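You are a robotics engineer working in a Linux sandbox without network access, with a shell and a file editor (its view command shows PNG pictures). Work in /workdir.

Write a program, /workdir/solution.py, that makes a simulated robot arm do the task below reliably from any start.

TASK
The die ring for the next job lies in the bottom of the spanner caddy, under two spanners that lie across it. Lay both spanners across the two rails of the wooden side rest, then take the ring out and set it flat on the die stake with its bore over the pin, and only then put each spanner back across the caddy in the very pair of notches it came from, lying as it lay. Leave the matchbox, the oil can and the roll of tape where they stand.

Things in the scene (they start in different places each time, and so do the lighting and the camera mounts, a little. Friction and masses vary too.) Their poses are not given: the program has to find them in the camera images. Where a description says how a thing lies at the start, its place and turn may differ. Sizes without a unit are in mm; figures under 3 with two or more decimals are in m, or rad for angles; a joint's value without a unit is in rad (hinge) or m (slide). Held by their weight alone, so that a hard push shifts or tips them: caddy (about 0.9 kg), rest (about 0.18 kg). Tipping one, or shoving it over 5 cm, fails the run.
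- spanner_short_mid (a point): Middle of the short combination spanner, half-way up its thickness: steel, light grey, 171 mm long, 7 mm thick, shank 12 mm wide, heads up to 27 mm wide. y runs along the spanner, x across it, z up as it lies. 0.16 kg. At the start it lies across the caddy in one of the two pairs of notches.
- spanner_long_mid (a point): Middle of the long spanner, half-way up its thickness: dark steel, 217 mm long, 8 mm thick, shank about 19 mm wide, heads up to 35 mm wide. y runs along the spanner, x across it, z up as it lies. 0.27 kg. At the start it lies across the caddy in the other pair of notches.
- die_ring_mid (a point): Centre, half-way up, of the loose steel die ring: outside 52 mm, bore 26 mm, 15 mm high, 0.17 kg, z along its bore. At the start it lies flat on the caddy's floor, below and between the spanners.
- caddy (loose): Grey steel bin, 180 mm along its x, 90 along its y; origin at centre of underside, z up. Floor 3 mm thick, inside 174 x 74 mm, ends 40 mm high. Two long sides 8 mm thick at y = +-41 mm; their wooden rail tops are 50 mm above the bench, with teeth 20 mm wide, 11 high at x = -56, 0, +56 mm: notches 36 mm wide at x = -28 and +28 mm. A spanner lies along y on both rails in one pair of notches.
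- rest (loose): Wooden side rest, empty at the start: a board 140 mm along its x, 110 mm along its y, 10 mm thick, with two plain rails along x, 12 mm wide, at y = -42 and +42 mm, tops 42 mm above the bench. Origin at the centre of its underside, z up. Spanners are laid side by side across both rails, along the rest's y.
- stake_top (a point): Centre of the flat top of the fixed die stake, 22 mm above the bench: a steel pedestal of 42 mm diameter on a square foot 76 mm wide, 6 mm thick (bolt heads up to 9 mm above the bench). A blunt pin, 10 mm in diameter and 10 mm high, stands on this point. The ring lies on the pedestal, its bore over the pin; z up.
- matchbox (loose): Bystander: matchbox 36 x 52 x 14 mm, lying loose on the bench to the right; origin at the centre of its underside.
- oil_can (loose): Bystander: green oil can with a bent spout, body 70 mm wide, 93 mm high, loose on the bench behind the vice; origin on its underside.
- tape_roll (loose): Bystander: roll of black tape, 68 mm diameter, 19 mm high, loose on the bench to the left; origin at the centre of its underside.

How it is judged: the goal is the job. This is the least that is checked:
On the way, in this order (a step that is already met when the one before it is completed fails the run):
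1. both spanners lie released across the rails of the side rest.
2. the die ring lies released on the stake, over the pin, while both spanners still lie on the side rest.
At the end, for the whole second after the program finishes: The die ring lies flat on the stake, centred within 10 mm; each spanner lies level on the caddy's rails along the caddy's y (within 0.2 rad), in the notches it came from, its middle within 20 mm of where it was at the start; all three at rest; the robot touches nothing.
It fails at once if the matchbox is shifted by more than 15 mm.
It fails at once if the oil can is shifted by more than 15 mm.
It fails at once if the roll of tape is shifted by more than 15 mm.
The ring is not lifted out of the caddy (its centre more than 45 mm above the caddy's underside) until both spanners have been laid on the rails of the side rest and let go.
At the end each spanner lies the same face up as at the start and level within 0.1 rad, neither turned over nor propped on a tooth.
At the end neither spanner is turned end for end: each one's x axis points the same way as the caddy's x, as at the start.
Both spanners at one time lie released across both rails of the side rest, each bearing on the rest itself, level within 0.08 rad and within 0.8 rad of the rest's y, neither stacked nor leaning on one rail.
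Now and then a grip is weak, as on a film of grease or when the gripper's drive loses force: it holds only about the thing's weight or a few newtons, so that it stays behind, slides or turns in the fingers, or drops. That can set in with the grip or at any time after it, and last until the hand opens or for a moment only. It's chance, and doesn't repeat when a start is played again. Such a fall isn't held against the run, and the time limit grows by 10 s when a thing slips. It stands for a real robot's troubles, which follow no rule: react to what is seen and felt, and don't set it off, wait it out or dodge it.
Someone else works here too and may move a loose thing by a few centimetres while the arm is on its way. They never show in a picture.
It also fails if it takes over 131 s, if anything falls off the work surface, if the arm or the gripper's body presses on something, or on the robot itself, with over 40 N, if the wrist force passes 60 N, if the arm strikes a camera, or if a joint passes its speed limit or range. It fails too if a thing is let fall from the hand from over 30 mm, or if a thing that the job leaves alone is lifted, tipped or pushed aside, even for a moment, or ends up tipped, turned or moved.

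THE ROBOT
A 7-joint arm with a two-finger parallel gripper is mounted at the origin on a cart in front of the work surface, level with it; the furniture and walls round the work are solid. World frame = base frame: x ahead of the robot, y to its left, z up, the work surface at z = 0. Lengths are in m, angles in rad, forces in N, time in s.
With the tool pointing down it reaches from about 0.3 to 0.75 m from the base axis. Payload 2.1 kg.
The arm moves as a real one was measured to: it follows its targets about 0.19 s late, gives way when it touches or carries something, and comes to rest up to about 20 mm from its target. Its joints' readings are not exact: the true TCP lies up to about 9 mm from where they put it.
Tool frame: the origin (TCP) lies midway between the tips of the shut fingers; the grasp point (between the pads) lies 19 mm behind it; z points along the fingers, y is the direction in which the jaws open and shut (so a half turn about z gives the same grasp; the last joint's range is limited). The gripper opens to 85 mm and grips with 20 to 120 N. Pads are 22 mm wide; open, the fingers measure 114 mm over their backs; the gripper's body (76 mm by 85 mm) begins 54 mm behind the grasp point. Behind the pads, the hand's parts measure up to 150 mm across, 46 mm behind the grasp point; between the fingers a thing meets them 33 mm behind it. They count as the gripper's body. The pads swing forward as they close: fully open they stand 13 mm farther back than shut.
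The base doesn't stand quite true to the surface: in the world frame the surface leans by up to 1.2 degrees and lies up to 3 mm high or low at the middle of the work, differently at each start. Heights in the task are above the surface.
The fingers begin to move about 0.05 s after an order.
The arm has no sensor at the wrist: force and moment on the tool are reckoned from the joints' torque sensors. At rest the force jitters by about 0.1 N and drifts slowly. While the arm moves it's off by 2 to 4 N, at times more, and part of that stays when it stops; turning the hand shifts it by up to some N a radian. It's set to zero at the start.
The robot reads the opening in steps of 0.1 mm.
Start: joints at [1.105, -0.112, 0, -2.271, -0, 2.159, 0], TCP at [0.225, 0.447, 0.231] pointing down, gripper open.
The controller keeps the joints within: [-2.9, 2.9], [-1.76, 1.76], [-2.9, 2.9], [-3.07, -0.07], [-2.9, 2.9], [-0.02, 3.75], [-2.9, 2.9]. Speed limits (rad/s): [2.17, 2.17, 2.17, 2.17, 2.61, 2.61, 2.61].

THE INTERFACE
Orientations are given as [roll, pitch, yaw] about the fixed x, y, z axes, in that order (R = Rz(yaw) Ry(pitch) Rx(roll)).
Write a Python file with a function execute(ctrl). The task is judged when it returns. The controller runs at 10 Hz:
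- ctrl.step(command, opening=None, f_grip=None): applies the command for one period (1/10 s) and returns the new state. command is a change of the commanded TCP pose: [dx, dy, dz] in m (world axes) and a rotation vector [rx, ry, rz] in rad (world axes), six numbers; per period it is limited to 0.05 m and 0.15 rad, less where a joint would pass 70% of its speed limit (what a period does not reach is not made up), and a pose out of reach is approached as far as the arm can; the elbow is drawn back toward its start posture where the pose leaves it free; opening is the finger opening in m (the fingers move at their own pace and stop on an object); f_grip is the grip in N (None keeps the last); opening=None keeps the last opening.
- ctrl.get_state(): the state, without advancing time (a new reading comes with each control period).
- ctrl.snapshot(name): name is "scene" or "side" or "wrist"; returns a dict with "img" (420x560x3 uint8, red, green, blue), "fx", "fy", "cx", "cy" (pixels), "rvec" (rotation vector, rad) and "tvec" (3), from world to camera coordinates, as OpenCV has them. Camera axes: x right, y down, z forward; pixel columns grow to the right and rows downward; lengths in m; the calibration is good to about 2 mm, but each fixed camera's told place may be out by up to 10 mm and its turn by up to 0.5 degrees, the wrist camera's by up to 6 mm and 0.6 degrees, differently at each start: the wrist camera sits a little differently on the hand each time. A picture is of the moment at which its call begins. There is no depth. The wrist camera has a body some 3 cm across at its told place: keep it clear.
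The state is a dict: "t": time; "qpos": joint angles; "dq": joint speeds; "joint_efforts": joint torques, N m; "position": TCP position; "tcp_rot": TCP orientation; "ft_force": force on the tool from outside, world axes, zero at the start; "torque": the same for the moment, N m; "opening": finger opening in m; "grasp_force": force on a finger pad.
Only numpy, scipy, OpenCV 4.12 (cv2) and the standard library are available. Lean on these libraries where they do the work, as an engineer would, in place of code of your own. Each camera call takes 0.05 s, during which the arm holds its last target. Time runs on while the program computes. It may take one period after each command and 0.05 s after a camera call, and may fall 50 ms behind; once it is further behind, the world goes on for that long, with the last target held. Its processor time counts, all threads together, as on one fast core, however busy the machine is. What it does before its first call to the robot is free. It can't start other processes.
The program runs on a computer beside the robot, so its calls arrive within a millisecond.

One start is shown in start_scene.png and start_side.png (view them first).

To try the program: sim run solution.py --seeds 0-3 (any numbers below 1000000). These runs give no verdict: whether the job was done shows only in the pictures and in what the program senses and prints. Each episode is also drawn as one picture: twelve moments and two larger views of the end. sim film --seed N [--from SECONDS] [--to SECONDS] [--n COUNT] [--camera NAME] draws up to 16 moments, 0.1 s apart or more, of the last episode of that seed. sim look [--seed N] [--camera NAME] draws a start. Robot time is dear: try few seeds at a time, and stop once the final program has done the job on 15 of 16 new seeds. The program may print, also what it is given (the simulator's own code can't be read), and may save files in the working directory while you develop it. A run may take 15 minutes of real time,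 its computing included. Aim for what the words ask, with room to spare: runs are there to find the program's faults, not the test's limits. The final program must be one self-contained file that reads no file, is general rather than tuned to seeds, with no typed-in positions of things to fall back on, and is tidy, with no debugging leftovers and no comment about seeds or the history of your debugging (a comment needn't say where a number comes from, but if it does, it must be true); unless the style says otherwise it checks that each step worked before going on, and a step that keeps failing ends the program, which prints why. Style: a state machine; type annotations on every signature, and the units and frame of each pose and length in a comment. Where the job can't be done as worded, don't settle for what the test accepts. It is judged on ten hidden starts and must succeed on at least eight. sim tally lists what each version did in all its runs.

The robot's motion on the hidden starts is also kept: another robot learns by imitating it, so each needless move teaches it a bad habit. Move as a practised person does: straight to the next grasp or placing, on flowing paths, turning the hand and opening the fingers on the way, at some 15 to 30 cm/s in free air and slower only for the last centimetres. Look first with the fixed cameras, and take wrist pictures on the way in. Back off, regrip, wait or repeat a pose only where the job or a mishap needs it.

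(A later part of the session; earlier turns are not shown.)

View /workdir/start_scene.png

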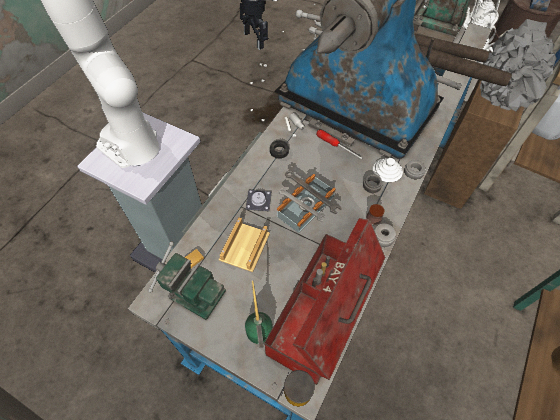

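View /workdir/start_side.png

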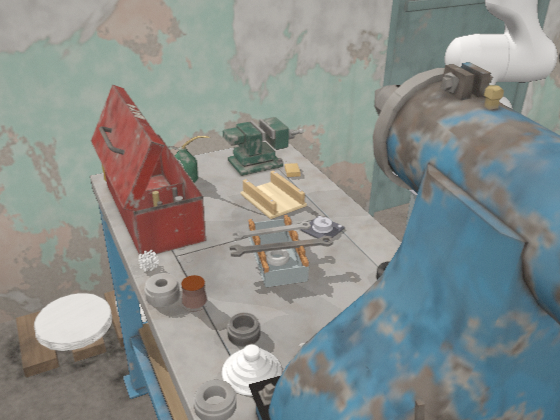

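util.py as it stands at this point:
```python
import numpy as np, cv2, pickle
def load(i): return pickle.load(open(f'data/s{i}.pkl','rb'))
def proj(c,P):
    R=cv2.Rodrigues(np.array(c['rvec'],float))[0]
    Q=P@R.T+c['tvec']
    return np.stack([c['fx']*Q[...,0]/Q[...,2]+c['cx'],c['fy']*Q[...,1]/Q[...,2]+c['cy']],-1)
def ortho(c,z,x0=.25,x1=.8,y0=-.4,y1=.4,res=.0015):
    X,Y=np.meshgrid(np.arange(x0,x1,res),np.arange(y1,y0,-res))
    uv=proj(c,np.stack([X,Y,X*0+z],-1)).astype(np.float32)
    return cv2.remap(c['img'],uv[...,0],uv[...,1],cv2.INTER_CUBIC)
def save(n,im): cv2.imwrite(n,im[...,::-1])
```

```bash
cd /workdir; cat > probe2.py <<'E'
import numpy as np, cv2, pickle, time
from scipy.spatial.transform import Rotation as Ro
def execute(ctrl):
    s=ctrl.get_state(); log=[]; pics=[]
    cmd=np.array([.225,.447,.231,1.105])
    def snap(tag):
        c=ctrl.snapshot('wrist'); c['s']=ctrl.get_state(); c['tag']=tag; pics.append(c)
    def go(g,T,hold=10,op=None,sn=0):
        nonlocal cmd
        a=cmd.copy(); g=np.array(g); n=int(T*10)
        for i in range(n+hold):
            u=min(1,(i+1)/n); p=a+(g-a)*(10*u**3-15*u**4+6*u**5)
            d=p-cmd; cmd=p
            s=ctrl.step([d[0],d[1],d[2],0,0,d[3]],op); log.append((cmd.copy(),s))
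            if sn and i%sn==0 and i<n: snap('mv')
        snap('still')
    snap('start')
    go([.45,.1,.25,0],2.5,sn=5)
    go([.61,.07,.18,-.25],1.5)
    go([.61,.07,.12,-.25],1,op=.045)
    go([.61,.07,.09,-.25],1,op=.045)
    for d in ([.003,0,0],[.006,0,0],[.006,.003,0],[.006,.006,0],[.006,.006,.003],[.006,.006,.006],[0,0,0]):
        go(np.array([.61,.07,.09,-.25])+(d+[0]),.2,hold=6)
    go([.61,.07,.14,-.25],1,op=0.0)
    go([.62,-.15,.14,0.1],1.5,op=.02,sn=5)
    go([.62,-.15,.09,0.1],1,op=.052)
    go([.42,.08,.14,0.],2,op=.07)
    go([.42,.08,.07,0.],1,op=.085)
    pickle.dump((log,pics),open('data/p2.pkl','wb'))
E
sim run probe2.py --seeds 0; python3 -c "
from util import *
np.set_printoptions(precision=1,suppress=True,linewidth=200)
log,pics=pickle.load(open('data/p2.pkl','rb'))
for c,s in log: print('%.2f'%s['t'],c[:3]*1000,(s['position']-c[:3])*1000,(np.array([(s['tcp_rot'][0])%(2*np.pi)-np.pi,s['tcp_rot'][1],s['tcp_rot'][2]-c[3]]))*1000,s['ft_force'],'%.1f'%(s['opening']*1000))
st=[p for p in pics if p['tag']=='still']
print(len(st))
ims=[st[i]['img'] for i in (0,1,2,3,11,12,13,14,15)]
save('a.png',np.vstack([np.hstack(ims[j*3:j*3+3]) for j in range(3)]))
"
```

View /workdir/a.png

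```text
seed 0: ran (29.65 s)
  peaks (forces smoothed over 0.04 s; joint_speed as a share of its limit): {'wrist_N': 1.57, 'joint_speed': 0.33}
seed 0 drawn, picture: /workdir/pics/film_19_0.png
1 run
0.15 [225.1 446.8 231. ] [-0.8 -0.7 -3.5] [0.  7.4 0.6] [ 0. -0. -0.] 85.4
0.30 [226.  445.4 231.1] [-1.7  0.7 -3.5] [0.  7.5 5. ] [-0.2 -0.3 -0. ] 85.4
0.40 [228.2 442.  231.3] [-4.   4.1 -3.7] [-0.   7.4 15.9] [-0.2 -0.3  0.1] 85.4
0.50 [232.1 436.  231.6] [-7.1  9.8 -4.1] [ 0.2  7.4 33.3] [-0.8 -0.3 -0.8] 85.4
0.60 [238.  426.9 232.1] [-10.5  17.1  -5. ] [ 0.8  8.5 56.1] [-1.5  0.8 -1.2] 85.4
0.70 [246.  414.6 232.8] [-13.4  25.   -7.1] [ 1.5 11.6 79.8] [-2.6  1.9 -1. ] 85.4
0.85 [256.  399.2 233.6] [-12.   28.4  -9.7] [ 3.2 16.5 88.2] [ 0.1  0.9 -0.1] 85.4
0.95 [267.9 380.9 234.6] [-16.3  37.2 -10.5] [  4.7  17.5 113.4] [-1.5  1.4 -0.6] 85.4
1.05 [281.5 359.9 235.8] [-20.4  45.2 -10.9] [  7.1  17.6 133.2] [-1.   2.1 -1.8] 85.4
1.15 [296.4 336.8 237. ] [-23.   51.2 -10.9] [  9.8  16.7 148.5] [-0.4  1.3 -1.1] 85.4
1.25 [312.4 312.2 238.4] [-23.5  54.7 -10.7] [ 10.2  14.9 160.2] [-0.3  0.4  0.4] 85.4
1.40 [329.1 286.5 239.8] [-16.1  45.5  -9.7] [ 11.3  10.6 139.7] [ 1.3  2.  -1.1] 85.4
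1.50 [345.9 260.5 241.2] [-20.5  51.7  -9.7] [ 12.1   7.7 160.8] [ 0.5  2.8 -0.7] 85.4
1.60 [362.6 234.8 242.6] [-23.   55.6  -9.9] [ 10.6   4.8 170.3] [ 1.3  2.4 -1.9] 85.4
1.70 [378.6 210.2 244. ] [-22.5  55.2 -10. ] [ 10.1   2.6 170.5] [ 0.4 -0.2 -0.6] 85.4
1.80 [393.5 187.1 245.2] [-20.4  51.5  -9.9] [ 10.8   1.1 163.9] [ 2.3 -1.6 -1. ] 85.4
1.95 [407.1 166.1 246.4] [-12.6  35.3 -10. ] [ 14.   -0.6 124.4] [ 4.  -0.5 -1.5] 85.4
2.05 [419.  147.8 247.4] [-15.9  35.8 -11.2] [ 15.7   0.1 127.6] [ 3.9 -1.4 -0.9] 85.4
2.15 [429.  132.4 248.2] [-18.   34.3 -11.7] [ 16.5  -0.2 120.2] [ 2.3 -0.  -1.2] 85.4
2.25 [437.  120.1 248.9] [-17.5  29.8 -10.6] [ 19.4  -3.7 105.7] [ 2.3 -1.9 -0.2] 85.4
2.35 [442.9 111.  249.4] [-14.9  23.4  -8.5] [22.4 -8.8 87.7] [ 3.7 -3.5 -2.3] 85.4
2.50 [446.8 105.  249.7] [-9.  12.1 -6.4] [ 22.7 -12.8  56.5] [ 3.9 -3.4 -2.3] 85.4
2.60 [449.  101.6 249.9] [-7.2  9.4 -6.3] [ 21.  -13.2  47.3] [ 3.6 -2.4 -1.3] 85.4
2.70 [449.9 100.2 250. ] [-5.   6.4 -6.6] [ 19.  -12.9  36.4] [ 2.6 -2.8 -1.6] 85.4
2.80 [450. 100. 250.] [-2.7  3.  -7. ] [ 17.1 -12.4  27.4] [ 3.2 -3.  -0.8] 85.4
2.90 [450. 100. 250.] [-1.2  0.7 -7.2] [ 15.  -12.4  22.2] [ 3.8 -2.9 -0.4] 85.4
3.00 [450. 100. 250.] [-0.6 -0.2 -7.3] [ 12.5 -12.7  20.5] [ 4.1 -2.2 -0.6] 85.4
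3.10 [450. 100. 250.] [-0.5 -0.3 -7.2] [ 10.  -13.4  20.7] [ 4.8 -1.8 -1. ] 85.4
3.20 [450. 100. 250.] [-0.5 -0.4 -7.1] [  7.7 -14.1  21. ] [ 4.5 -2.5 -1.1] 85.4
3.30 [450. 100. 250.] [-0.4 -0.7 -7. ] [  5.4 -14.7  21. ] [ 4.2 -2.3 -0.8] 85.4
3.40 [450. 100. 250.] [-0.3 -1.1 -6.9] [  3.4 -15.3  20.5] [ 3.4 -2.5 -0.4] 85.4
3.50 [450. 100. 250.] [-0.2 -1.5 -6.8] [  1.4 -15.8  19.8] [ 2.6 -1.7 -0.1] 85.4
3.60 [450. 100. 250.] [-0.2 -1.7 -6.8] [  0.2 -16.   18.9] [ 2.4 -1.8 -0.7] 85.4
3.70 [450. 100. 250.] [-0.2 -1.7 -6.8] [ -0.3 -16.1  17.6] [ 2.6 -1.9 -1. ] 85.4
3.80 [450. 100. 250.] [-0.2 -1.8 -6.8] [ -0.7 -16.   16.1] [ 2.6 -2.1 -1. ] 85.4
3.95 [450.4  99.9 249.8] [-0.7 -1.7 -6.6] [ -1.3 -16.   15.2] [ 2.4 -2.2 -0.8] 85.4
4.05 [453.1  99.4 248.7] [-3.4 -1.2 -5.6] [ -1.5 -15.8  18.2] [ 2.3 -1.7 -0.9] 85.4
4.15 [459.3  98.3 245.9] [-9.1 -0.3 -3. ] [ -1.5 -15.3  25.4] [ 2.6 -1.3 -0.4] 85.4
4.25 [469.5  96.3 241.5] [-17.6   0.8   0.8] [ -1.5 -13.8  36.3] [ 3.9 -2.8  0.2] 85.4
4.35 [483.6  93.7 235.3] [-27.5   1.6   5.4] [ -1.5 -10.5  48.6] [ 1.2 -4.  -2.3] 85.4
4.45 [500.8  90.5 227.8] [-37.6   2.1  10.1] [-1.9 -4.9 61.1] [ 2.5 -4.  -0.5] 85.4
4.55 [520.   86.9 219.4] [-45.    2.6  14.2] [-1.4 -2.6 72.1] [ 2.  -3.1 -0.3] 85.4
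4.65 [540.   83.1 210.6] [-49.1   3.   16.5] [-1.2 -2.5 78.9] [ 2.1 -4.3 -0.5] 85.4
4.75 [559.2  79.5 202.2] [-50.3   3.   16.9] [-1.8 -1.9 80.6] [ 2.7 -5.  -0.8] 85.4
4.85 [576.4  76.3 194.7] [-48.3   2.6  15.3] [-3.3 -0.7 77.8] [ 2.7 -5.2 -0.6] 85.4
4.95 [590.5  73.7 188.5] [-43.5   1.6  12.2] [-5.6  1.2 71.1] [ 3.2 -4.8 -1.1] 85.4
5.05 [600.7  71.7 184.1] [-36.6  -0.    7.9] [-8.5  3.2 61.5] [ 3.7 -4.7 -0.4] 85.4
5.15 [606.9  70.6 181.3] [-28.2  -2.    3.2] [-11.4   4.   50.1] [ 1.6 -5.3  0.3] 85.4
5.25 [609.6  70.1 180.2] [-19.4  -3.7  -1.5] [-13.8   3.6  39. ] [ 3.  -6.3 -1. ] 85.4
5.35 [610.  70. 180.] [-12.   -4.7  -5. ] [-15.3   2.3  30.3] [ 2.9 -4.4  0. ] 85.4
5.45 [610.  70. 180.] [-7.6 -4.8 -6.8] [-15.7   1.1  25.6] [ 3.1 -6.1  0.1] 85.4
5.55 [610.  70. 180.] [-5.6 -4.2 -7. ] [-14.5   0.   23.5] [ 3.3 -5.4 -0.7] 85.4
5.65 [610.  70. 180.] [-4.8 -3.7 -6.4] [-12.7  -1.   22.4] [ 2.3 -5.6 -1.1] 85.4
5.75 [610.  70. 180.] [-4.4 -3.1 -6. ] [-11.1  -1.4  21.9] [ 3.5 -6.2 -0.9] 85.4
5.85 [610.  70. 180.] [-4.3 -2.9 -6. ] [-9.7 -1.1 21.3] [ 3.3 -5.4 -1.5] 85.4
5.95 [610.  70. 180.] [-4.3 -2.7 -6.1] [-8.6 -0.6 20.8] [ 3.7 -6.2 -1.5] 85.4
6.05 [610.  70. 180.] [-4.4 -2.5 -6.1] [-7.4 -0.1 20.4] [ 3.3 -5.7 -1.2] 85.4
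6.15 [610.  70. 180.] [-4.4 -2.3 -6.2] [-6.3  0.4 20. ] [ 3.8 -5.3 -1.7] 85.4
6.25 [610.  70. 180.] [-4.4 -2.  -6.2] [-5.2  0.8 19.7] [ 3.9 -5.7 -1.8] 85.4
6.35 [610.  70. 180.] [-4.3 -1.8 -6.2] [-4.1  1.1 19.3] [ 4.2 -5.3 -1.5] 85.4
6.50 [610.   70.  179.5] [-4.3 -1.6 -5.7] [-2.8  1.6 18.9] [ 4.  -5.6 -1. ] 79.9
6.60 [610.   70.  176.5] [-4.4 -1.4 -2.9] [-2.1  2.1 18.6] [ 4.  -5.7 -0.8] 66.3
6.70 [610.   70.  170.2] [-4.5 -1.2  3.2] [-1.4  2.7 18.4] [ 4.3 -4.8 -0.8] 51.6
6.80 [610.  70. 161.] [-4.9 -1.1 10.6] [-1.8  5.8 18.3] [ 2.5 -4.7 -0.2] 45.1
6.90 [610.  70. 150.] [-4.9 -1.1 17. ] [-2.8  8.8 18.2] [ 3.6 -4.9  3.4] 45.1
7.00 [610.  70. 139.] [-3.5 -1.2 20. ] [-3.7  9.4 18.1] [ 3.1 -5.1  0. ] 45.1
7.10 [610.   70.  129.8] [-2.4 -1.2 18.4] [-5.   9.8 18.2] [ 3.3 -3.9  1.5] 45.1
7.20 [610.   70.  123.5] [-2.  -1.4 12.9] [-6.6 10.9 18.2] [ 4.9 -3.2 -0.1] 45.1
7.30 [610.   70.  120.5] [-2.  -1.5  5.4] [-8.  12.5 18.3] [ 4.4 -7.2 -0.5] 45.1
7.40 [610.  70. 120.] [-1.8 -1.5 -1.2] [-8.7 13.8 18.2] [ 4.5 -5.7  0.1] 45.1
7.50 [610.  70. 120.] [-1.7 -1.4 -4.6] [-8.6 14.5 18.1] [ 5.5 -5.1  0.2] 45.1
7.60 [610.  70. 120.] [-1.5 -1.3 -5. ] [-7.6 14.3 17.6] [ 5.8 -4.5  0.4] 45.1
7.70 [610.  70. 120.] [-1.3 -1.1 -5. ] [-6.6 13.8 17.5] [ 5.7 -4.2 -0. ] 45.1
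7.80 [610.  70. 120.] [-1.2 -1.  -5. ] [-5.8 14.  17.1] [ 5.8 -3.9 -0.3] 45.1
7.90 [610.  70. 120.] [-1.2 -0.8 -5. ] [-5.  14.1 16.9] [ 5.9 -4.1  0.1] 45.1
8.00 [610.  70. 120.] [-1.2 -0.7 -5.1] [-4.3 14.3 16.6] [ 5.7 -4.4  0.1] 45.1
8.10 [610.  70. 120.] [-1.3 -0.6 -5.1] [-3.7 14.6 16.3] [ 6.1 -4.   0.2] 45.1
8.20 [610.  70. 120.] [-1.3 -0.4 -5.1] [-3.  14.9 16. ] [ 5.9 -4.5  0.2] 45.1
8.30 [610.  70. 120.] [-1.3 -0.3 -5.2] [-2.4 15.1 15.8] [ 5.3 -4.7  0.5] 45.1
8.40 [610.  70. 120.] [-1.3 -0.2 -5.2] [-1.8 15.4 15.6] [ 4.9 -5.   0.7] 45.1
8.55 [610.   70.  119.7] [-1.3 -0.  -4.9] [-1.  15.6 15.2] [ 5.1 -4.9  0.7] 45.1
8.65 [610.   70.  118.3] [-1.3  0.1 -3.5] [-0.5 15.6 15.1] [ 5.  -5.2  0.7] 45.1
8.75 [610.   70.  115.1] [-1.2  0.1 -0.3] [ 0.  15.6 14.8] [ 5.  -5.   0.3] 45.1
8.85 [610.   70.  110.5] [-1.1  0.3  4. ] [ 0.8 14.9 14.7] [ 4.8 -4.9  0.9] 45.1
8.95 [610.  70. 105.] [-1.2  0.3  7.6] [ 1.4 14.1 14.5] [ 3.1 -6.1  1.2] 45.1
9.05 [610.   70.   99.5] [-1.4  0.3  9.1] [ 1.7 13.7 14.4] [ 2.7 -6.1  0. ] 45.1
9.15 [610.   70.   94.9] [-1.6  0.2  8.2] [ 1.5 13.8 14.3] [ 4.5 -4.3  1. ] 45.1
9.25 [610.   70.   91.7] [-1.8  0.2  5.3] [ 1.  14.5 14.2] [ 3.9 -5.3  1.5] 45.1
9.35 [610.   70.   90.3] [-1.9  0.2  1.6] [ 0.6 15.1 14.2] [ 5.9 -4.6 -0.1] 45.1
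9.45 [610.  70.  90.] [-1.9  0.2 -1.8] [ 0.4 15.8 14.1] [ 3.3 -5.3 -0.1] 45.1
9.55 [610.  70.  90.] [-1.8  0.3 -3.6] [ 0.6 16.1 14. ] [ 4.3 -5.8 -0.4] 45.1
9.65 [610.  70.  90.] [-1.7  0.3 -3.8] [ 0.9 16.  13.8] [ 3.7 -6.4  0.5] 45.1
9.75 [610.  70.  90.] [-1.6  0.4 -3.8] [ 1.4 15.7 13.6] [ 3.8 -6.8  0.2] 45.1
9.85 [610.  70.  90.] [-1.6  0.5 -3.8] [ 1.8 15.8 13.5] [ 4.1 -6.7  0.6] 45.1
9.95 [610.  70.  90.] [-1.6  0.5 -3.8] [ 2.2 15.9 13.3] [ 3.9 -7.   1. ] 45.1
10.05 [610.  70.  90.] [-1.6  0.6 -3.8] [ 2.5 15.9 13.1] [ 3.5 -7.   0.7] 45.1
10.15 [610.  70.  90.] [-1.6  0.6 -3.8] [ 2.8 16.1 13. ] [ 4.  -6.6  1. ] 45.1
10.25 [610.  70.  90.] [-1.6  0.7 -3.8] [ 2.9 16.1 13. ] [ 3.9 -6.8  1. ] 45.1
10.35 [610.  70.  90.] [-1.6  0.7 -3.8] [ 3.  16.1 13. ] [ 4.  -6.9  0.9] 45.1
10.45 [610.  70.  90.] [-1.6  0.7 -3.8] [ 3.  16.2 13. ] [ 4.  -6.8  0.9] 45.1
10.60 [611.5  70.   90. ] [-3.1  0.7 -3.8] [ 3.  16.1 13. ] [ 4.1 -6.7  1.1] 45.1
10.70 [613.  70.  90.] [-4.6  0.7 -3.8] [ 3.1 16.1 13. ] [ 4.2 -6.7  1.1] 45.1
10.80 [613.  70.  90.] [-4.6  0.5 -3.8] [ 3.1 16.  13. ] [ 3.9 -6.5  1.2] 45.1
10.90 [613.  70.  90.] [-4.5  0.4 -3.8] [ 3.1 16.  13.1] [ 3.9 -6.2  1.4] 45.1
11.00 [613.  70.  90.] [-4.5  0.4 -3.8] [ 3.1 15.9 13. ] [ 4.  -6.1  0.8] 45.1
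11.10 [613.  70.  90.] [-4.5  0.4 -3.8] [ 3.2 15.9 13.1] [ 3.9 -6.3  0.9] 45.1
11.20 [613.  70.  90.] [-4.5  0.4 -3.8] [ 3.2 16.  13.2] [ 3.8 -6.2  0.8] 45.1
11.30 [613.  70.  90.] [-4.5  0.4 -3.8] [ 3.2 16.  13.1] [ 3.6 -6.3  0.7] 45.1
11.45 [614.5  70.   90. ] [-6.   0.4 -3.8] [ 3.2 16.  13. ] [ 3.5 -6.2  0.6] 45.1
11.55 [616.  70.  90.] [-7.5  0.4 -3.8] [ 3.2 15.9 13.1] [ 3.7 -6.   0.6] 45.1
11.65 [616.  70.  90.] [-7.5  0.3 -3.9] [ 3.3 15.9 13.1] [ 3.5 -5.9  0.8] 45.1
11.75 [616.  70.  90.] [-7.4  0.2 -3.8] [ 3.2 15.8 13.2] [ 3.9 -6.1  0.6] 45.1
11.85 [616.  70.  90.] [-7.4  0.1 -3.8] [ 3.3 15.8 13.1] [ 4.  -6.   0.5] 45.1
11.95 [616.  70.  90.] [-7.4  0.1 -3.8] [ 3.3 15.7 13.2] [ 4.2 -5.9  0.3] 45.1
12.05 [616.  70.  90.] [-7.4  0.1 -3.8] [ 3.3 15.7 13.3] [ 4.1 -6.   0.2] 45.1
12.15 [616.  70.  90.] [-7.4  0.2 -3.8] [ 3.3 15.7 13.3] [ 4.3 -6.   0.3] 45.1
12.30 [616.   71.5  90. ] [-7.4 -1.3 -3.9] [ 3.3 15.8 13.3] [ 4.1 -5.9  0.1] 45.1
12.40 [616.  73.  90.] [-7.4 -2.5 -3.8] [ 3.3 15.8 13.1] [ 3.6 -6.1  0.2] 45.1
12.50 [616.  73.  90.] [-7.6 -1.5 -3.9] [ 3.6 15.9 13. ] [ 5.6 -5.9  0.2] 45.1
12.60 [616.  73.  90.] [-7.7 -0.5 -3.9] [ 3.8 16.1 13.1] [ 5.4 -5.4 -0.1] 45.1
12.70 [616.  73.  90.] [-7.7  0.  -3.8] [ 4.  16.  13.2] [ 5.  -5.6 -0.5] 45.1
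12.80 [616.  73.  90.] [-7.7  0.  -3.8] [ 3.9 16.  13.2] [ 5.2 -5.5 -0.5] 45.1
12.90 [616.  73.  90.] [-7.7  0.  -3.8] [ 3.9 15.9 13.2] [ 5.2 -5.6 -0.4] 45.1
13.00 [616.  73.  90.] [-7.8  0.  -3.9] [ 3.8 16.1 13.2] [ 5.2 -5.8 -0.3] 45.1
13.15 [616.   74.5  90. ] [-7.7 -1.5 -3.8] [ 3.7 15.9 13.2] [ 5.4 -5.9 -0.3] 45.1
13.25 [616.  76.  90.] [-7.8 -2.7 -3.9] [ 3.7 15.9 13. ] [ 4.7 -6.4 -0.8] 45.1
13.35 [616.  76.  90.] [-7.9 -1.8 -3.9] [ 3.9 16.1 12.8] [ 3.6 -6.8 -0.1] 45.1
13.45 [616.  76.  90.] [-7.9 -0.7 -3.8] [ 4.3 16.  13. ] [ 2.4 -5.5 -0.3] 45.1
13.55 [616.  76.  90.] [-8.  -0.3 -3.8] [ 4.4 16.1 13. ] [ 2.6 -5.4 -0.4] 45.1
13.65 [616.  76.  90.] [-8.  -0.3 -3.8] [ 4.4 16.1 13. ] [ 2.7 -5.8 -0.5] 45.1
13.75 [616.  76.  90.] [-8.  -0.3 -3.8] [ 4.4 16.  13. ] [ 2.8 -5.8 -0.5] 45.1
13.85 [616.  76.  90.] [-7.9 -0.3 -3.8] [ 4.4 16.  12.9] [ 2.9 -5.7 -0.5] 45.1
14.00 [616.   76.   91.5] [-7.9 -0.3 -5.2] [ 4.4 15.9 13. ] [ 2.8 -5.5 -0.3] 45.1
14.10 [616.  76.  93.] [-7.7 -0.3 -6.6] [ 4.5 15.6 13.1] [ 2.5 -5.5 -0.2] 45.1
14.20 [616.  76.  93.] [-7.1 -0.2 -6.1] [ 4.8 14.5 13. ] [ 2.6 -5.6 -0.6] 45.1
14.30 [616.  76.  93.] [-6.5 -0.1 -5.5] [ 5.3 13.2 13. ] [ 2.3 -5.4 -0.7] 45.1
14.40 [616.  76.  93.] [-6.2 -0.1 -5.4] [ 5.5 12.7 13.1] [ 2.7 -5.9 -0.8] 45.1
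14.50 [616.  76.  93.] [-6.2 -0.1 -5.3] [ 5.5 12.6 13. ] [ 2.6 -5.8 -0.8] 45.1
14.60 [616.  76.  93.] [-6.2 -0.1 -5.3] [ 5.4 12.6 13.1] [ 2.6 -5.9 -0.8] 45.1
14.70 [616.  76.  93.] [-6.2 -0.2 -5.3] [ 5.4 12.6 13. ] [ 2.7 -6.  -0.9] 45.1
14.85 [616.   76.   94.5] [-6.2 -0.1 -6.8] [ 5.3 12.6 13. ] [ 2.7 -6.1 -1. ] 45.1
14.95 [616.  76.  96.] [-6.  -0.1 -8.2] [ 5.4 12.3 13.2] [ 2.7 -5.7 -1.3] 45.1
15.05 [616.  76.  96.] [-5.4 -0.  -7.7] [ 5.8 11.1 13. ] [ 2.5 -6.1 -0.6] 45.1
15.15 [616.  76.  96.] [-4.8  0.  -7.2] [ 6.3 10.  13. ] [ 1.5 -6.  -0.8] 45.1
15.25 [616.  76.  96.] [-4.5  0.1 -6.9] [ 6.5  9.4 13. ] [ 2.1 -6.2 -0.4] 45.1
15.35 [616.  76.  96.] [-4.5  0.1 -6.9] [ 6.5  9.3 13. ] [ 2.1 -6.4 -0.5] 45.1
15.45 [616.  76.  96.] [-4.5  0.1 -6.9] [ 6.4  9.5 13. ] [ 2.2 -6.3 -0.6] 45.1
15.55 [616.  76.  96.] [-4.5  0.2 -6.9] [ 6.4  9.4 13.1] [ 2.  -6.6 -0.8] 45.1
15.70 [613.  73.  93.] [-1.5  3.1 -3.9] [ 6.4  9.4 13. ] [ 2.2 -6.4 -0.6] 45.1
15.80 [610.  70.  90.] [ 1.5  5.8 -1. ] [ 6.3  9.4 12.7] [ 2.1 -5.7 -1.3] 45.1
15.90 [610.  70.  90.] [ 1.3  4.4 -1.3] [ 5.9 10.1 10.6] [ 2.6 -4.1 -0.6] 45.1
16.00 [610.  70.  90.] [ 0.3  2.3 -2.4] [ 4.7 12.4  7.9] [ 3.7 -3.6 -0.3] 45.1
16.10 [610.  70.  90.] [-0.4  1.2 -3. ] [ 3.9 13.8  6.4] [ 4.3 -3.5 -0.4] 45.1
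16.20 [610.  70.  90.] [-0.6  0.9 -3.2] [ 3.8 14.1  6.1] [ 4.1 -3.7 -0.5] 45.1
16.30 [610.  70.  90.] [-0.6  0.9 -3.2] [ 3.8 14.2  6.1] [ 4.  -3.7 -0.4] 45.1
16.40 [610.  70.  90.] [-0.6  0.9 -3.2] [ 3.7 14.2  6.1] [ 3.7 -3.7 -0.3] 45.1
16.55 [610.   70.   90.4] [-0.6  0.9 -3.6] [ 3.8 14.1  6.2] [ 4.1 -3.4 -0.4] 39.0
16.65 [610.   70.   92.9] [-0.6  0.9 -6. ] [ 3.7 14.   6.2] [ 4.  -3.4 -0.5] 24.2
16.75 [610.   70.   98.2] [ -0.6   1.  -11.3] [ 3.7 14.1  6.3] [ 3.9 -3.3 -0.5] 9.2
16.85 [610.   70.  105.9] [ -0.5   0.9 -19. ] [ 3.8 14.   6.1] [ 3.8 -3.3 -0.7] 0.0
16.95 [610.  70. 115.] [  0.    1.  -26.6] [ 4.5 11.8  6.3] [ 3.7 -5.8 -2.9] 0.0
17.05 [610.   70.  124.1] [  1.9   1.2 -30.9] [7.3 4.5 6.4] [ 4.  -4.1 -1. ] 0.0
17.15 [610.   70.  131.8] [  3.7   1.5 -30.7] [10.4 -2.7  6.6] [ 3.1 -5.2 -2.8] 0.0
17.25 [610.   70.  137.1] [  4.2   1.7 -26.5] [12.1 -5.7  6.8] [ 3.3 -5.9 -2.7] 0.0
17.35 [610.   70.  139.6] [  4.4   1.9 -20.1] [13.3 -7.6  7. ] [ 4.5 -5.9 -1.3] 0.0
17.45 [610.  70. 140.] [  4.2   2.1 -14. ] [14.3 -8.9  7.2] [ 2.6 -7.4 -2.2] 0.0
17.55 [610.  70. 140.] [  3.9   2.1 -10.8] [14.6 -9.4  7.3] [ 3.3 -6.6 -3.4] 0.0
17.65 [610.  70. 140.] [  3.8   2.  -10.3] [14.5 -9.2  7.4] [ 3.  -6.5 -5. ] 0.0
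17.75 [610.  70. 140.] [  3.6   1.9 -10.3] [14.1 -8.6  7.5] [ 2.5 -5.5 -4.1] 0.0
17.85 [610.  70. 140.] [  3.5   1.9 -10.4] [14.  -8.2  7.5] [ 2.5 -5.2 -4.1] 0.0
17.95 [610.  70. 140.] [  3.5   1.9 -10.4] [14.  -8.2  7.4] [ 2.7 -5.3 -4. ] 0.0
18.05 [610.  70. 140.] [  3.5   2.  -10.3] [14.  -8.3  7.6] [ 2.9 -5.3 -3.8] 0.0
18.15 [610.  70. 140.] [  3.5   1.9 -10.4] [13.9 -8.3  7.6] [ 3.  -5.3 -3.7] 0.0
18.25 [610.  70. 140.] [  3.5   1.9 -10.4] [13.9 -8.2  7.6] [ 2.8 -5.4 -3.7] 0.0
18.35 [610.  70. 140.] [  3.5   1.9 -10.4] [13.9 -8.3  7.6] [ 2.9 -5.5 -3.9] 0.0
18.45 [610.  70. 140.] [  3.5   1.9 -10.4] [13.9 -8.3  7.6] [ 2.8 -5.5 -3.8] 0.0
18.60 [610.   69.4 140. ] [  3.4   2.5 -10.4] [13.8 -8.2  6.7] [ 2.9 -5.5 -3.6] 5.9
18.75 [610.2  65.8 140. ] [  3.3   6.1 -10.3] [13.8 -8.4  1. ] [ 2.7 -5.3 -3.9] 20.0
18.85 [610.6  57.3 140. ] [  3.   13.7 -10.4] [ 13.   -8.5 -13.2] [ 3.6 -5.2 -3. ] 20.0
18.95 [611.2  43.2 140. ] [  2.8  24.  -10.4] [ 10.9  -9.3 -38.6] [ 4.9 -4.6 -1.9] 20.0
19.05 [612.1  23.8 140. ] [  2.7  35.3 -10.4] [  9.1 -10.1 -63.3] [ 5.7 -3.3 -1.4] 20.0
19.15 [613.2   0.2 140. ] [  2.8  45.2 -10.4] [  8.6 -10.4 -81.1] [ 4.5 -3.2 -1.2] 20.0
19.30 [614.4 -26.3 140. ] [  3.1  40.7 -10.4] [  6.6 -11.3 -83.9] [ 2.5 -3.8 -1.1] 20.0
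19.40 [615.6 -53.7 140. ] [  2.   47.2 -10.3] [  4.5 -12.1 -98.4] [ 4.1 -3.2 -0.8] 20.0
19.50 [616.8 -80.2 140. ] [  0.4  50.3 -10. ] [   1.7  -12.9 -101.7] [ 4.6 -1.8 -1.6] 20.0
19.60 [ 617.9 -103.8  140. ] [-1.6 47.5 -8.6] [ -1.5 -13.6 -98.2] [ 4.1 -2.3 -1.5] 20.0
19.70 [ 618.8 -123.2  140. ] [-3.4 39.6 -6.3] [ -4.7 -14.5 -90. ] [ 3.8 -3.6 -0.9] 20.0
19.85 [ 619.4 -137.3  140. ] [-4.7 19.6 -4.2] [ -8.3 -14.9 -66.3] [ 3.3 -4.2 -0.5] 20.0
19.95 [ 619.8 -145.8  140. ] [-4.9 14.9 -4.3] [ -9.4 -14.1 -57.7] [ 2.6 -3.1 -0.3] 20.0
20.05 [ 620.  -149.4  140. ] [-4.3  9.7 -4.8] [-10.  -13.2 -43.8] [ 3.6 -1.5 -0.1] 20.0
20.15 [ 620. -150.  140.] [-3.5  4.2 -5.4] [-10.5 -12.5 -31.9] [ 3.9 -2.1 -0.2] 20.0
20.25 [ 620. -150.  140.] [-2.8  1.  -5.8] [-10.7 -12.  -25.4] [ 3.4 -2.7 -1.4] 20.0
20.35 [ 620. -150.  140.] [-2.3  0.3 -6.1] [-10.8 -11.6 -22.5] [ 3.2 -3.2 -0.7] 20.0
20.45 [ 620. -150.  140.] [-2.1  0.3 -6. ] [-10.8 -11.5 -21.4] [ 3.8 -3.2 -1.1] 20.0
20.55 [ 620. -150.  140.] [-2.   0.2 -5.9] [-10.8 -11.6 -21.3] [ 4.2 -3.4 -1.1] 20.0
20.65 [ 620. -150.  140.] [-2.   0.3 -5.8] [-10.8 -11.5 -21.1] [ 4.4 -3.1 -1.2] 20.0
20.75 [ 620. -150.  140.] [-2.   0.2 -5.9] [-10.8 -11.5 -21.1] [ 4.4 -3.1 -1. ] 20.0
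20.85 [ 620. -150.  140.] [-2.   0.2 -5.9] [-10.8 -11.4 -21.2] [ 4.3 -3.2 -0.9] 20.0
20.95 [ 620. -150.  140.] [-1.9  0.4 -5.8] [-10.7 -11.5 -21. ] [ 4.2 -3.  -1.3] 20.0
21.05 [ 620. -150.  140.] [-1.9  0.6 -5.8] [-10.6 -11.5 -20.7] [ 3.9 -3.3 -1.1] 20.0
21.15 [ 620. -150.  140.] [-1.8  0.8 -5.9] [-10.3 -11.6 -20.4] [ 4.  -3.3 -0.8] 20.0
21.30 [ 620.  -150.   139.6] [-1.8  1.  -5.4] [ -9.8 -11.7 -20.2] [ 3.6 -2.9 -0.3] 25.9
21.40 [ 620.  -150.   137.1] [-1.8  1.  -3. ] [ -9.4 -11.8 -20.4] [ 3.9 -2.9  0.1] 40.7
21.50 [ 620.  -150.   131.8] [-2.   1.1  1.7] [ -8.9 -11.  -20.4] [ 3.9 -2.3 -0.4] 51.9
21.60 [ 620.  -150.   124.1] [-2.6  1.2  7.3] [ -7.6  -8.  -20.6] [ 4.7 -3.4 -0.1] 52.0
21.70 [ 620. -150.  115.] [-4.   1.6 12.1] [ -5.3  -1.5 -20.6] [ 3.9 -3.5  1. ] 52.0
21.80 [ 620.  -150.   105.9] [-5.8  2.  14.4] [ -2.4   7.5 -20.6] [ 4.5 -2.7  1.5] 52.0
21.90 [ 620.  -150.    98.2] [-6.1  2.  13.7] [ -1.2  11.7 -20.5] [ 3.9 -3.5  1.4] 52.0
22.00 [ 620.  -150.    92.9] [-5.8  1.8  9.8] [ -0.9  13.8 -20.6] [ 3.5 -3.4  0.5] 52.0
22.10 [ 620.  -150.    90.4] [-5.6  1.7  3.8] [ -0.7  15.4 -20.5] [ 3.3 -3.8  0.4] 52.0
22.20 [ 620. -150.   90.] [-5.4  1.6 -1.9] [ -0.4  16.5 -20.4] [ 3.5 -2.8 -0.9] 52.0
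22.30 [ 620. -150.   90.] [-5.4  1.6 -4.9] [ -0.2  16.9 -20.4] [ 3.9 -2.7  0.3] 52.0
22.40 [ 620. -150.   90.] [-5.3  1.7 -5.5] [  0.2  16.8 -20.4] [ 3.6 -2.3  1. ] 52.0
22.50 [ 620. -150.   90.] [-5.1  1.7 -5.4] [  0.2  16.  -20.4] [ 4.  -2.5  0.6] 52.0
22.60 [ 620. -150.   90.] [-5.1  1.7 -5.4] [  0.4  15.8 -20.5] [ 3.9 -2.6  0.4] 52.0
22.70 [ 620. -150.   90.] [-5.   1.8 -5.4] [  0.7  15.6 -20.6] [ 4.  -2.8  0. ] 52.0
22.80 [ 620. -150.   90.] [-5.   1.8 -5.4] [  1.   15.5 -20.5] [ 4.2 -2.5  0.1] 52.0
22.90 [ 620. -150.   90.] [-5.   1.9 -5.4] [  1.2  15.4 -20.6] [ 4.1 -2.5  0.3] 52.0
23.00 [ 620. -150.   90.] [-5.   1.9 -5.4] [  1.5  15.3 -20.6] [ 4.1 -3.   0.5] 52.0
23.10 [ 620. -150.   90.] [-5.   1.9 -5.4] [  1.7  15.2 -20.6] [ 4.1 -3.2  0.5] 52.0
23.20 [ 620. -150.   90.] [-5.   2.  -5.5] [  2.   15.2 -20.6] [ 3.7 -3.   0.3] 52.0
23.35 [ 619.8 -149.7   90.1] [-4.8  1.8 -5.6] [  2.3  15.1 -20.6] [ 3.9 -2.9  0.3] 57.9
23.45 [ 618.3 -148.    90.4] [-3.2  0.2 -5.8] [  2.4  14.9 -19.7] [ 3.6 -2.9  0.5] 69.7
23.55 [ 614.7 -143.9   91.3] [ 0.5 -3.5 -6.8] [  2.7  14.9 -17.4] [ 4.1 -3.5  0.5] 70.0
23.65 [ 608.4 -136.7   92.9] [ 7.  -9.5 -8.4] [  3.6  14.7 -12.5] [ 2.9 -5.6  0.4] 70.0
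23.75 [ 599.3 -126.2   95.2] [ 16.  -17.  -11.4] [ 5.5 14.3 -4.1] [ 3.7 -4.8 -0.8] 70.0
23.85 [ 587.4 -112.5   98.2] [ 24.9 -25.  -15.7] [ 9.  14.3  8.2] [ 5.7 -5.  -1.3] 70.0
23.95 [573.  -95.9 101.8] [ 32.6 -32.6 -19.2] [12.9 14.9 18.3] [ 4.5 -4.9 -2.2] 70.0
24.05 [556.5 -77.  105.9] [ 39.3 -38.1 -21.3] [15.6 16.  23.1] [ 5.2 -5.3 -3.4] 70.0
24.15 [538.6 -56.4 110.3] [ 44.8 -40.7 -21.9] [18.1 17.2 25.9] [ 5.3 -4.4 -0.5] 70.0
24.25 [520. -35. 115.] [ 48.3 -40.9 -21.5] [20.2 18.8 27.9] [ 5.4 -3.5 -0.2] 70.0
24.35 [501.4 -13.6 119.7] [ 49.6 -39.3 -20.8] [21.8 21.  29.2] [ 6.5 -4.5 -1.2] 70.0
24.45 [483.5   7.  124.1] [ 48.7 -36.7 -19.7] [22.1 23.4 30. ] [ 3.1 -4.8 -2.9] 70.0
24.55 [467.   25.9 128.2] [ 45.6 -33.3 -18.4] [20.9 26.1 30.5] [ 4.8 -2.5 -0.7] 70.0
24.65 [452.6  42.5 131.8] [ 40.8 -29.2 -16.9] [17.9 28.3 30.9] [ 3.6 -4.  -0.3] 70.0
24.75 [440.7  56.2 134.8] [ 34.8 -24.7 -15.2] [13.2 29.6 31.1] [ 3.4 -3.1 -2.1] 70.0
24.85 [431.6  66.7 137.1] [ 28.3 -20.  -13.4] [ 7.6 29.1 30.8] [ 4.1 -4.7 -0.9] 70.0
24.95 [425.3  73.9 138.7] [ 21.7 -15.3 -11.6] [ 2.  27.1 29.9] [ 3.9 -4.2 -1.3] 70.0
25.05 [421.7  78.  139.6] [ 15.4 -11.  -10. ] [-2.6 24.6 28.5] [ 3.6 -3.7 -0.8] 70.0
25.15 [420.2  79.7 139.9] [10.  -7.2 -8.6] [-4.8 22.4 26.1] [ 4.8 -3.3 -1.7] 70.0
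25.25 [420.  80. 140.] [ 6.  -4.8 -7.5] [-6.  20.9 24. ] [ 4.4 -5.2 -0.8] 70.0
25.35 [420.  80. 140.] [ 3.9 -3.9 -7. ] [-6.8 20.1 22.6] [ 4.4 -3.3 -1.4] 70.0
25.45 [420.  80. 140.] [ 3.1 -3.7 -7. ] [-7.1 20.2 21.7] [ 5.9 -3.9 -0.8] 70.0
25.55 [420.  80. 140.] [ 2.9 -3.6 -7.2] [-7.2 20.6 21.3] [ 5.2 -4.5 -0.1] 70.0
25.65 [420.  80. 140.] [ 2.8 -3.3 -7.2] [-7.2 20.6 21.2] [ 5.5 -4.4 -0.1] 70.0
25.75 [420.  80. 140.] [ 2.8 -3.  -7.1] [-6.8 20.6 20.9] [ 5.1 -4.5  0.8] 70.0
25.85 [420.  80. 140.] [ 2.7 -2.7 -7.1] [-6.4 20.6 20.8] [ 4.8 -4.5  0.6] 70.0
25.95 [420.  80. 140.] [ 2.7 -2.7 -7.1] [-5.8 20.6 20.4] [ 5.  -4.7  0.9] 70.0
26.05 [420.  80. 140.] [ 2.7 -2.6 -7.1] [-5.3 20.7 20. ] [ 5.  -4.5  1.3] 70.0
26.15 [420.  80. 140.] [ 2.7 -2.6 -7.1] [-4.9 20.7 19.7] [ 5.  -4.9  0.9] 70.0
26.25 [420.  80. 140.] [ 2.7 -2.4 -7. ] [-4.4 20.8 19.4] [ 4.9 -4.9  0.7] 70.0
26.40 [420.   80.  139.4] [ 2.6 -2.3 -6.5] [-3.8 21.  19.2] [ 4.3 -5.2  0.2] 75.7
26.50 [420.   80.  135.9] [ 2.5 -2.3 -3.1] [-3.5 21.2 19. ] [ 4.2 -5.3  0.6] 84.9
26.60 [420.   80.  128.6] [ 2.1 -2.2  3.8] [-3.1 21.  18.6] [ 4.  -5.7 -0.1] 85.0
26.70 [420.   80.  117.8] [ 1.4 -2.3 12.7] [-2.4 17.7 18.1] [ 3.7 -4.2  0.3] 85.0
26.80 [420.  80. 105.] [ 0.3 -2.4 20.9] [-1.2 12.8 17.4] [ 4.9 -4.3  1.9] 85.0
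26.90 [420.   80.   92.2] [-0.9 -2.3 25.1] [ 0.4  9.4 16.7] [ 3.7 -4.1  1.3] 85.0
27.00 [420.   80.   81.4] [-1.9 -2.  24.1] [ 2.5  8.4 15.4] [ 3.4 -2.5  2.1] 85.0
27.10 [420.   80.   74.1] [-2.7 -1.8 18.6] [ 4.6 10.2 14. ] [ 5.8 -3.5  0.1] 85.0
27.20 [420.   80.   70.6] [-3.1 -1.5 10.5] [ 6.3 13.2 13. ] [ 3.1 -3.2  0.3] 85.0
27.30 [420.  80.  70.] [-3.4 -1.4  2.4] [ 7.4 16.4 12. ] [ 4.6 -4.3 -1.8] 85.0
27.40 [420.  80.  70.] [-3.8 -1.3 -2.5] [ 8.  18.6 11.7] [ 5.2 -3.1  0.4] 85.0
27.50 [420.  80.  70.] [-3.8 -1.3 -4. ] [ 8.1 19.1 11.5] [ 4.1 -3.1  1.4] 85.0
27.60 [420.  80.  70.] [-3.6 -1.2 -4. ] [ 8.2 18.3 11.5] [ 3.7 -2.9  1.6] 85.0
27.70 [420.  80.  70.] [-3.5 -1.1 -3.9] [ 8.2 17.9 11.6] [ 3.5 -3.2  1.2] 85.0
27.80 [420.  80.  70.] [-3.5 -1.  -3.9] [ 8.2 17.8 11.7] [ 3.2 -3.4  1.2] 85.0
27.90 [420.  80.  70.] [-3.5 -1.1 -4. ] [ 8.2 17.8 11.6] [ 3.1 -3.3  1.2] 85.0
28.00 [420.  80.  70.] [-3.5 -1.1 -3.9] [ 8.2 17.7 11.6] [ 3.  -3.3  1.2] 85.0
28.10 [420.  80.  70.] [-3.5 -1.1 -3.9] [ 8.1 17.8 11.6] [ 3.1 -3.3  1.3] 85.0
28.20 [420.  80.  70.] [-3.5 -1.1 -4. ] [ 8.1 17.8 11.6] [ 3.  -3.3  1. ] 85.0
28.30 [420.  80.  70.] [-3.5 -1.1 -3.9] [ 8.1 17.7 11.5] [ 3.1 -3.2  1.1] 85.0
16
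```

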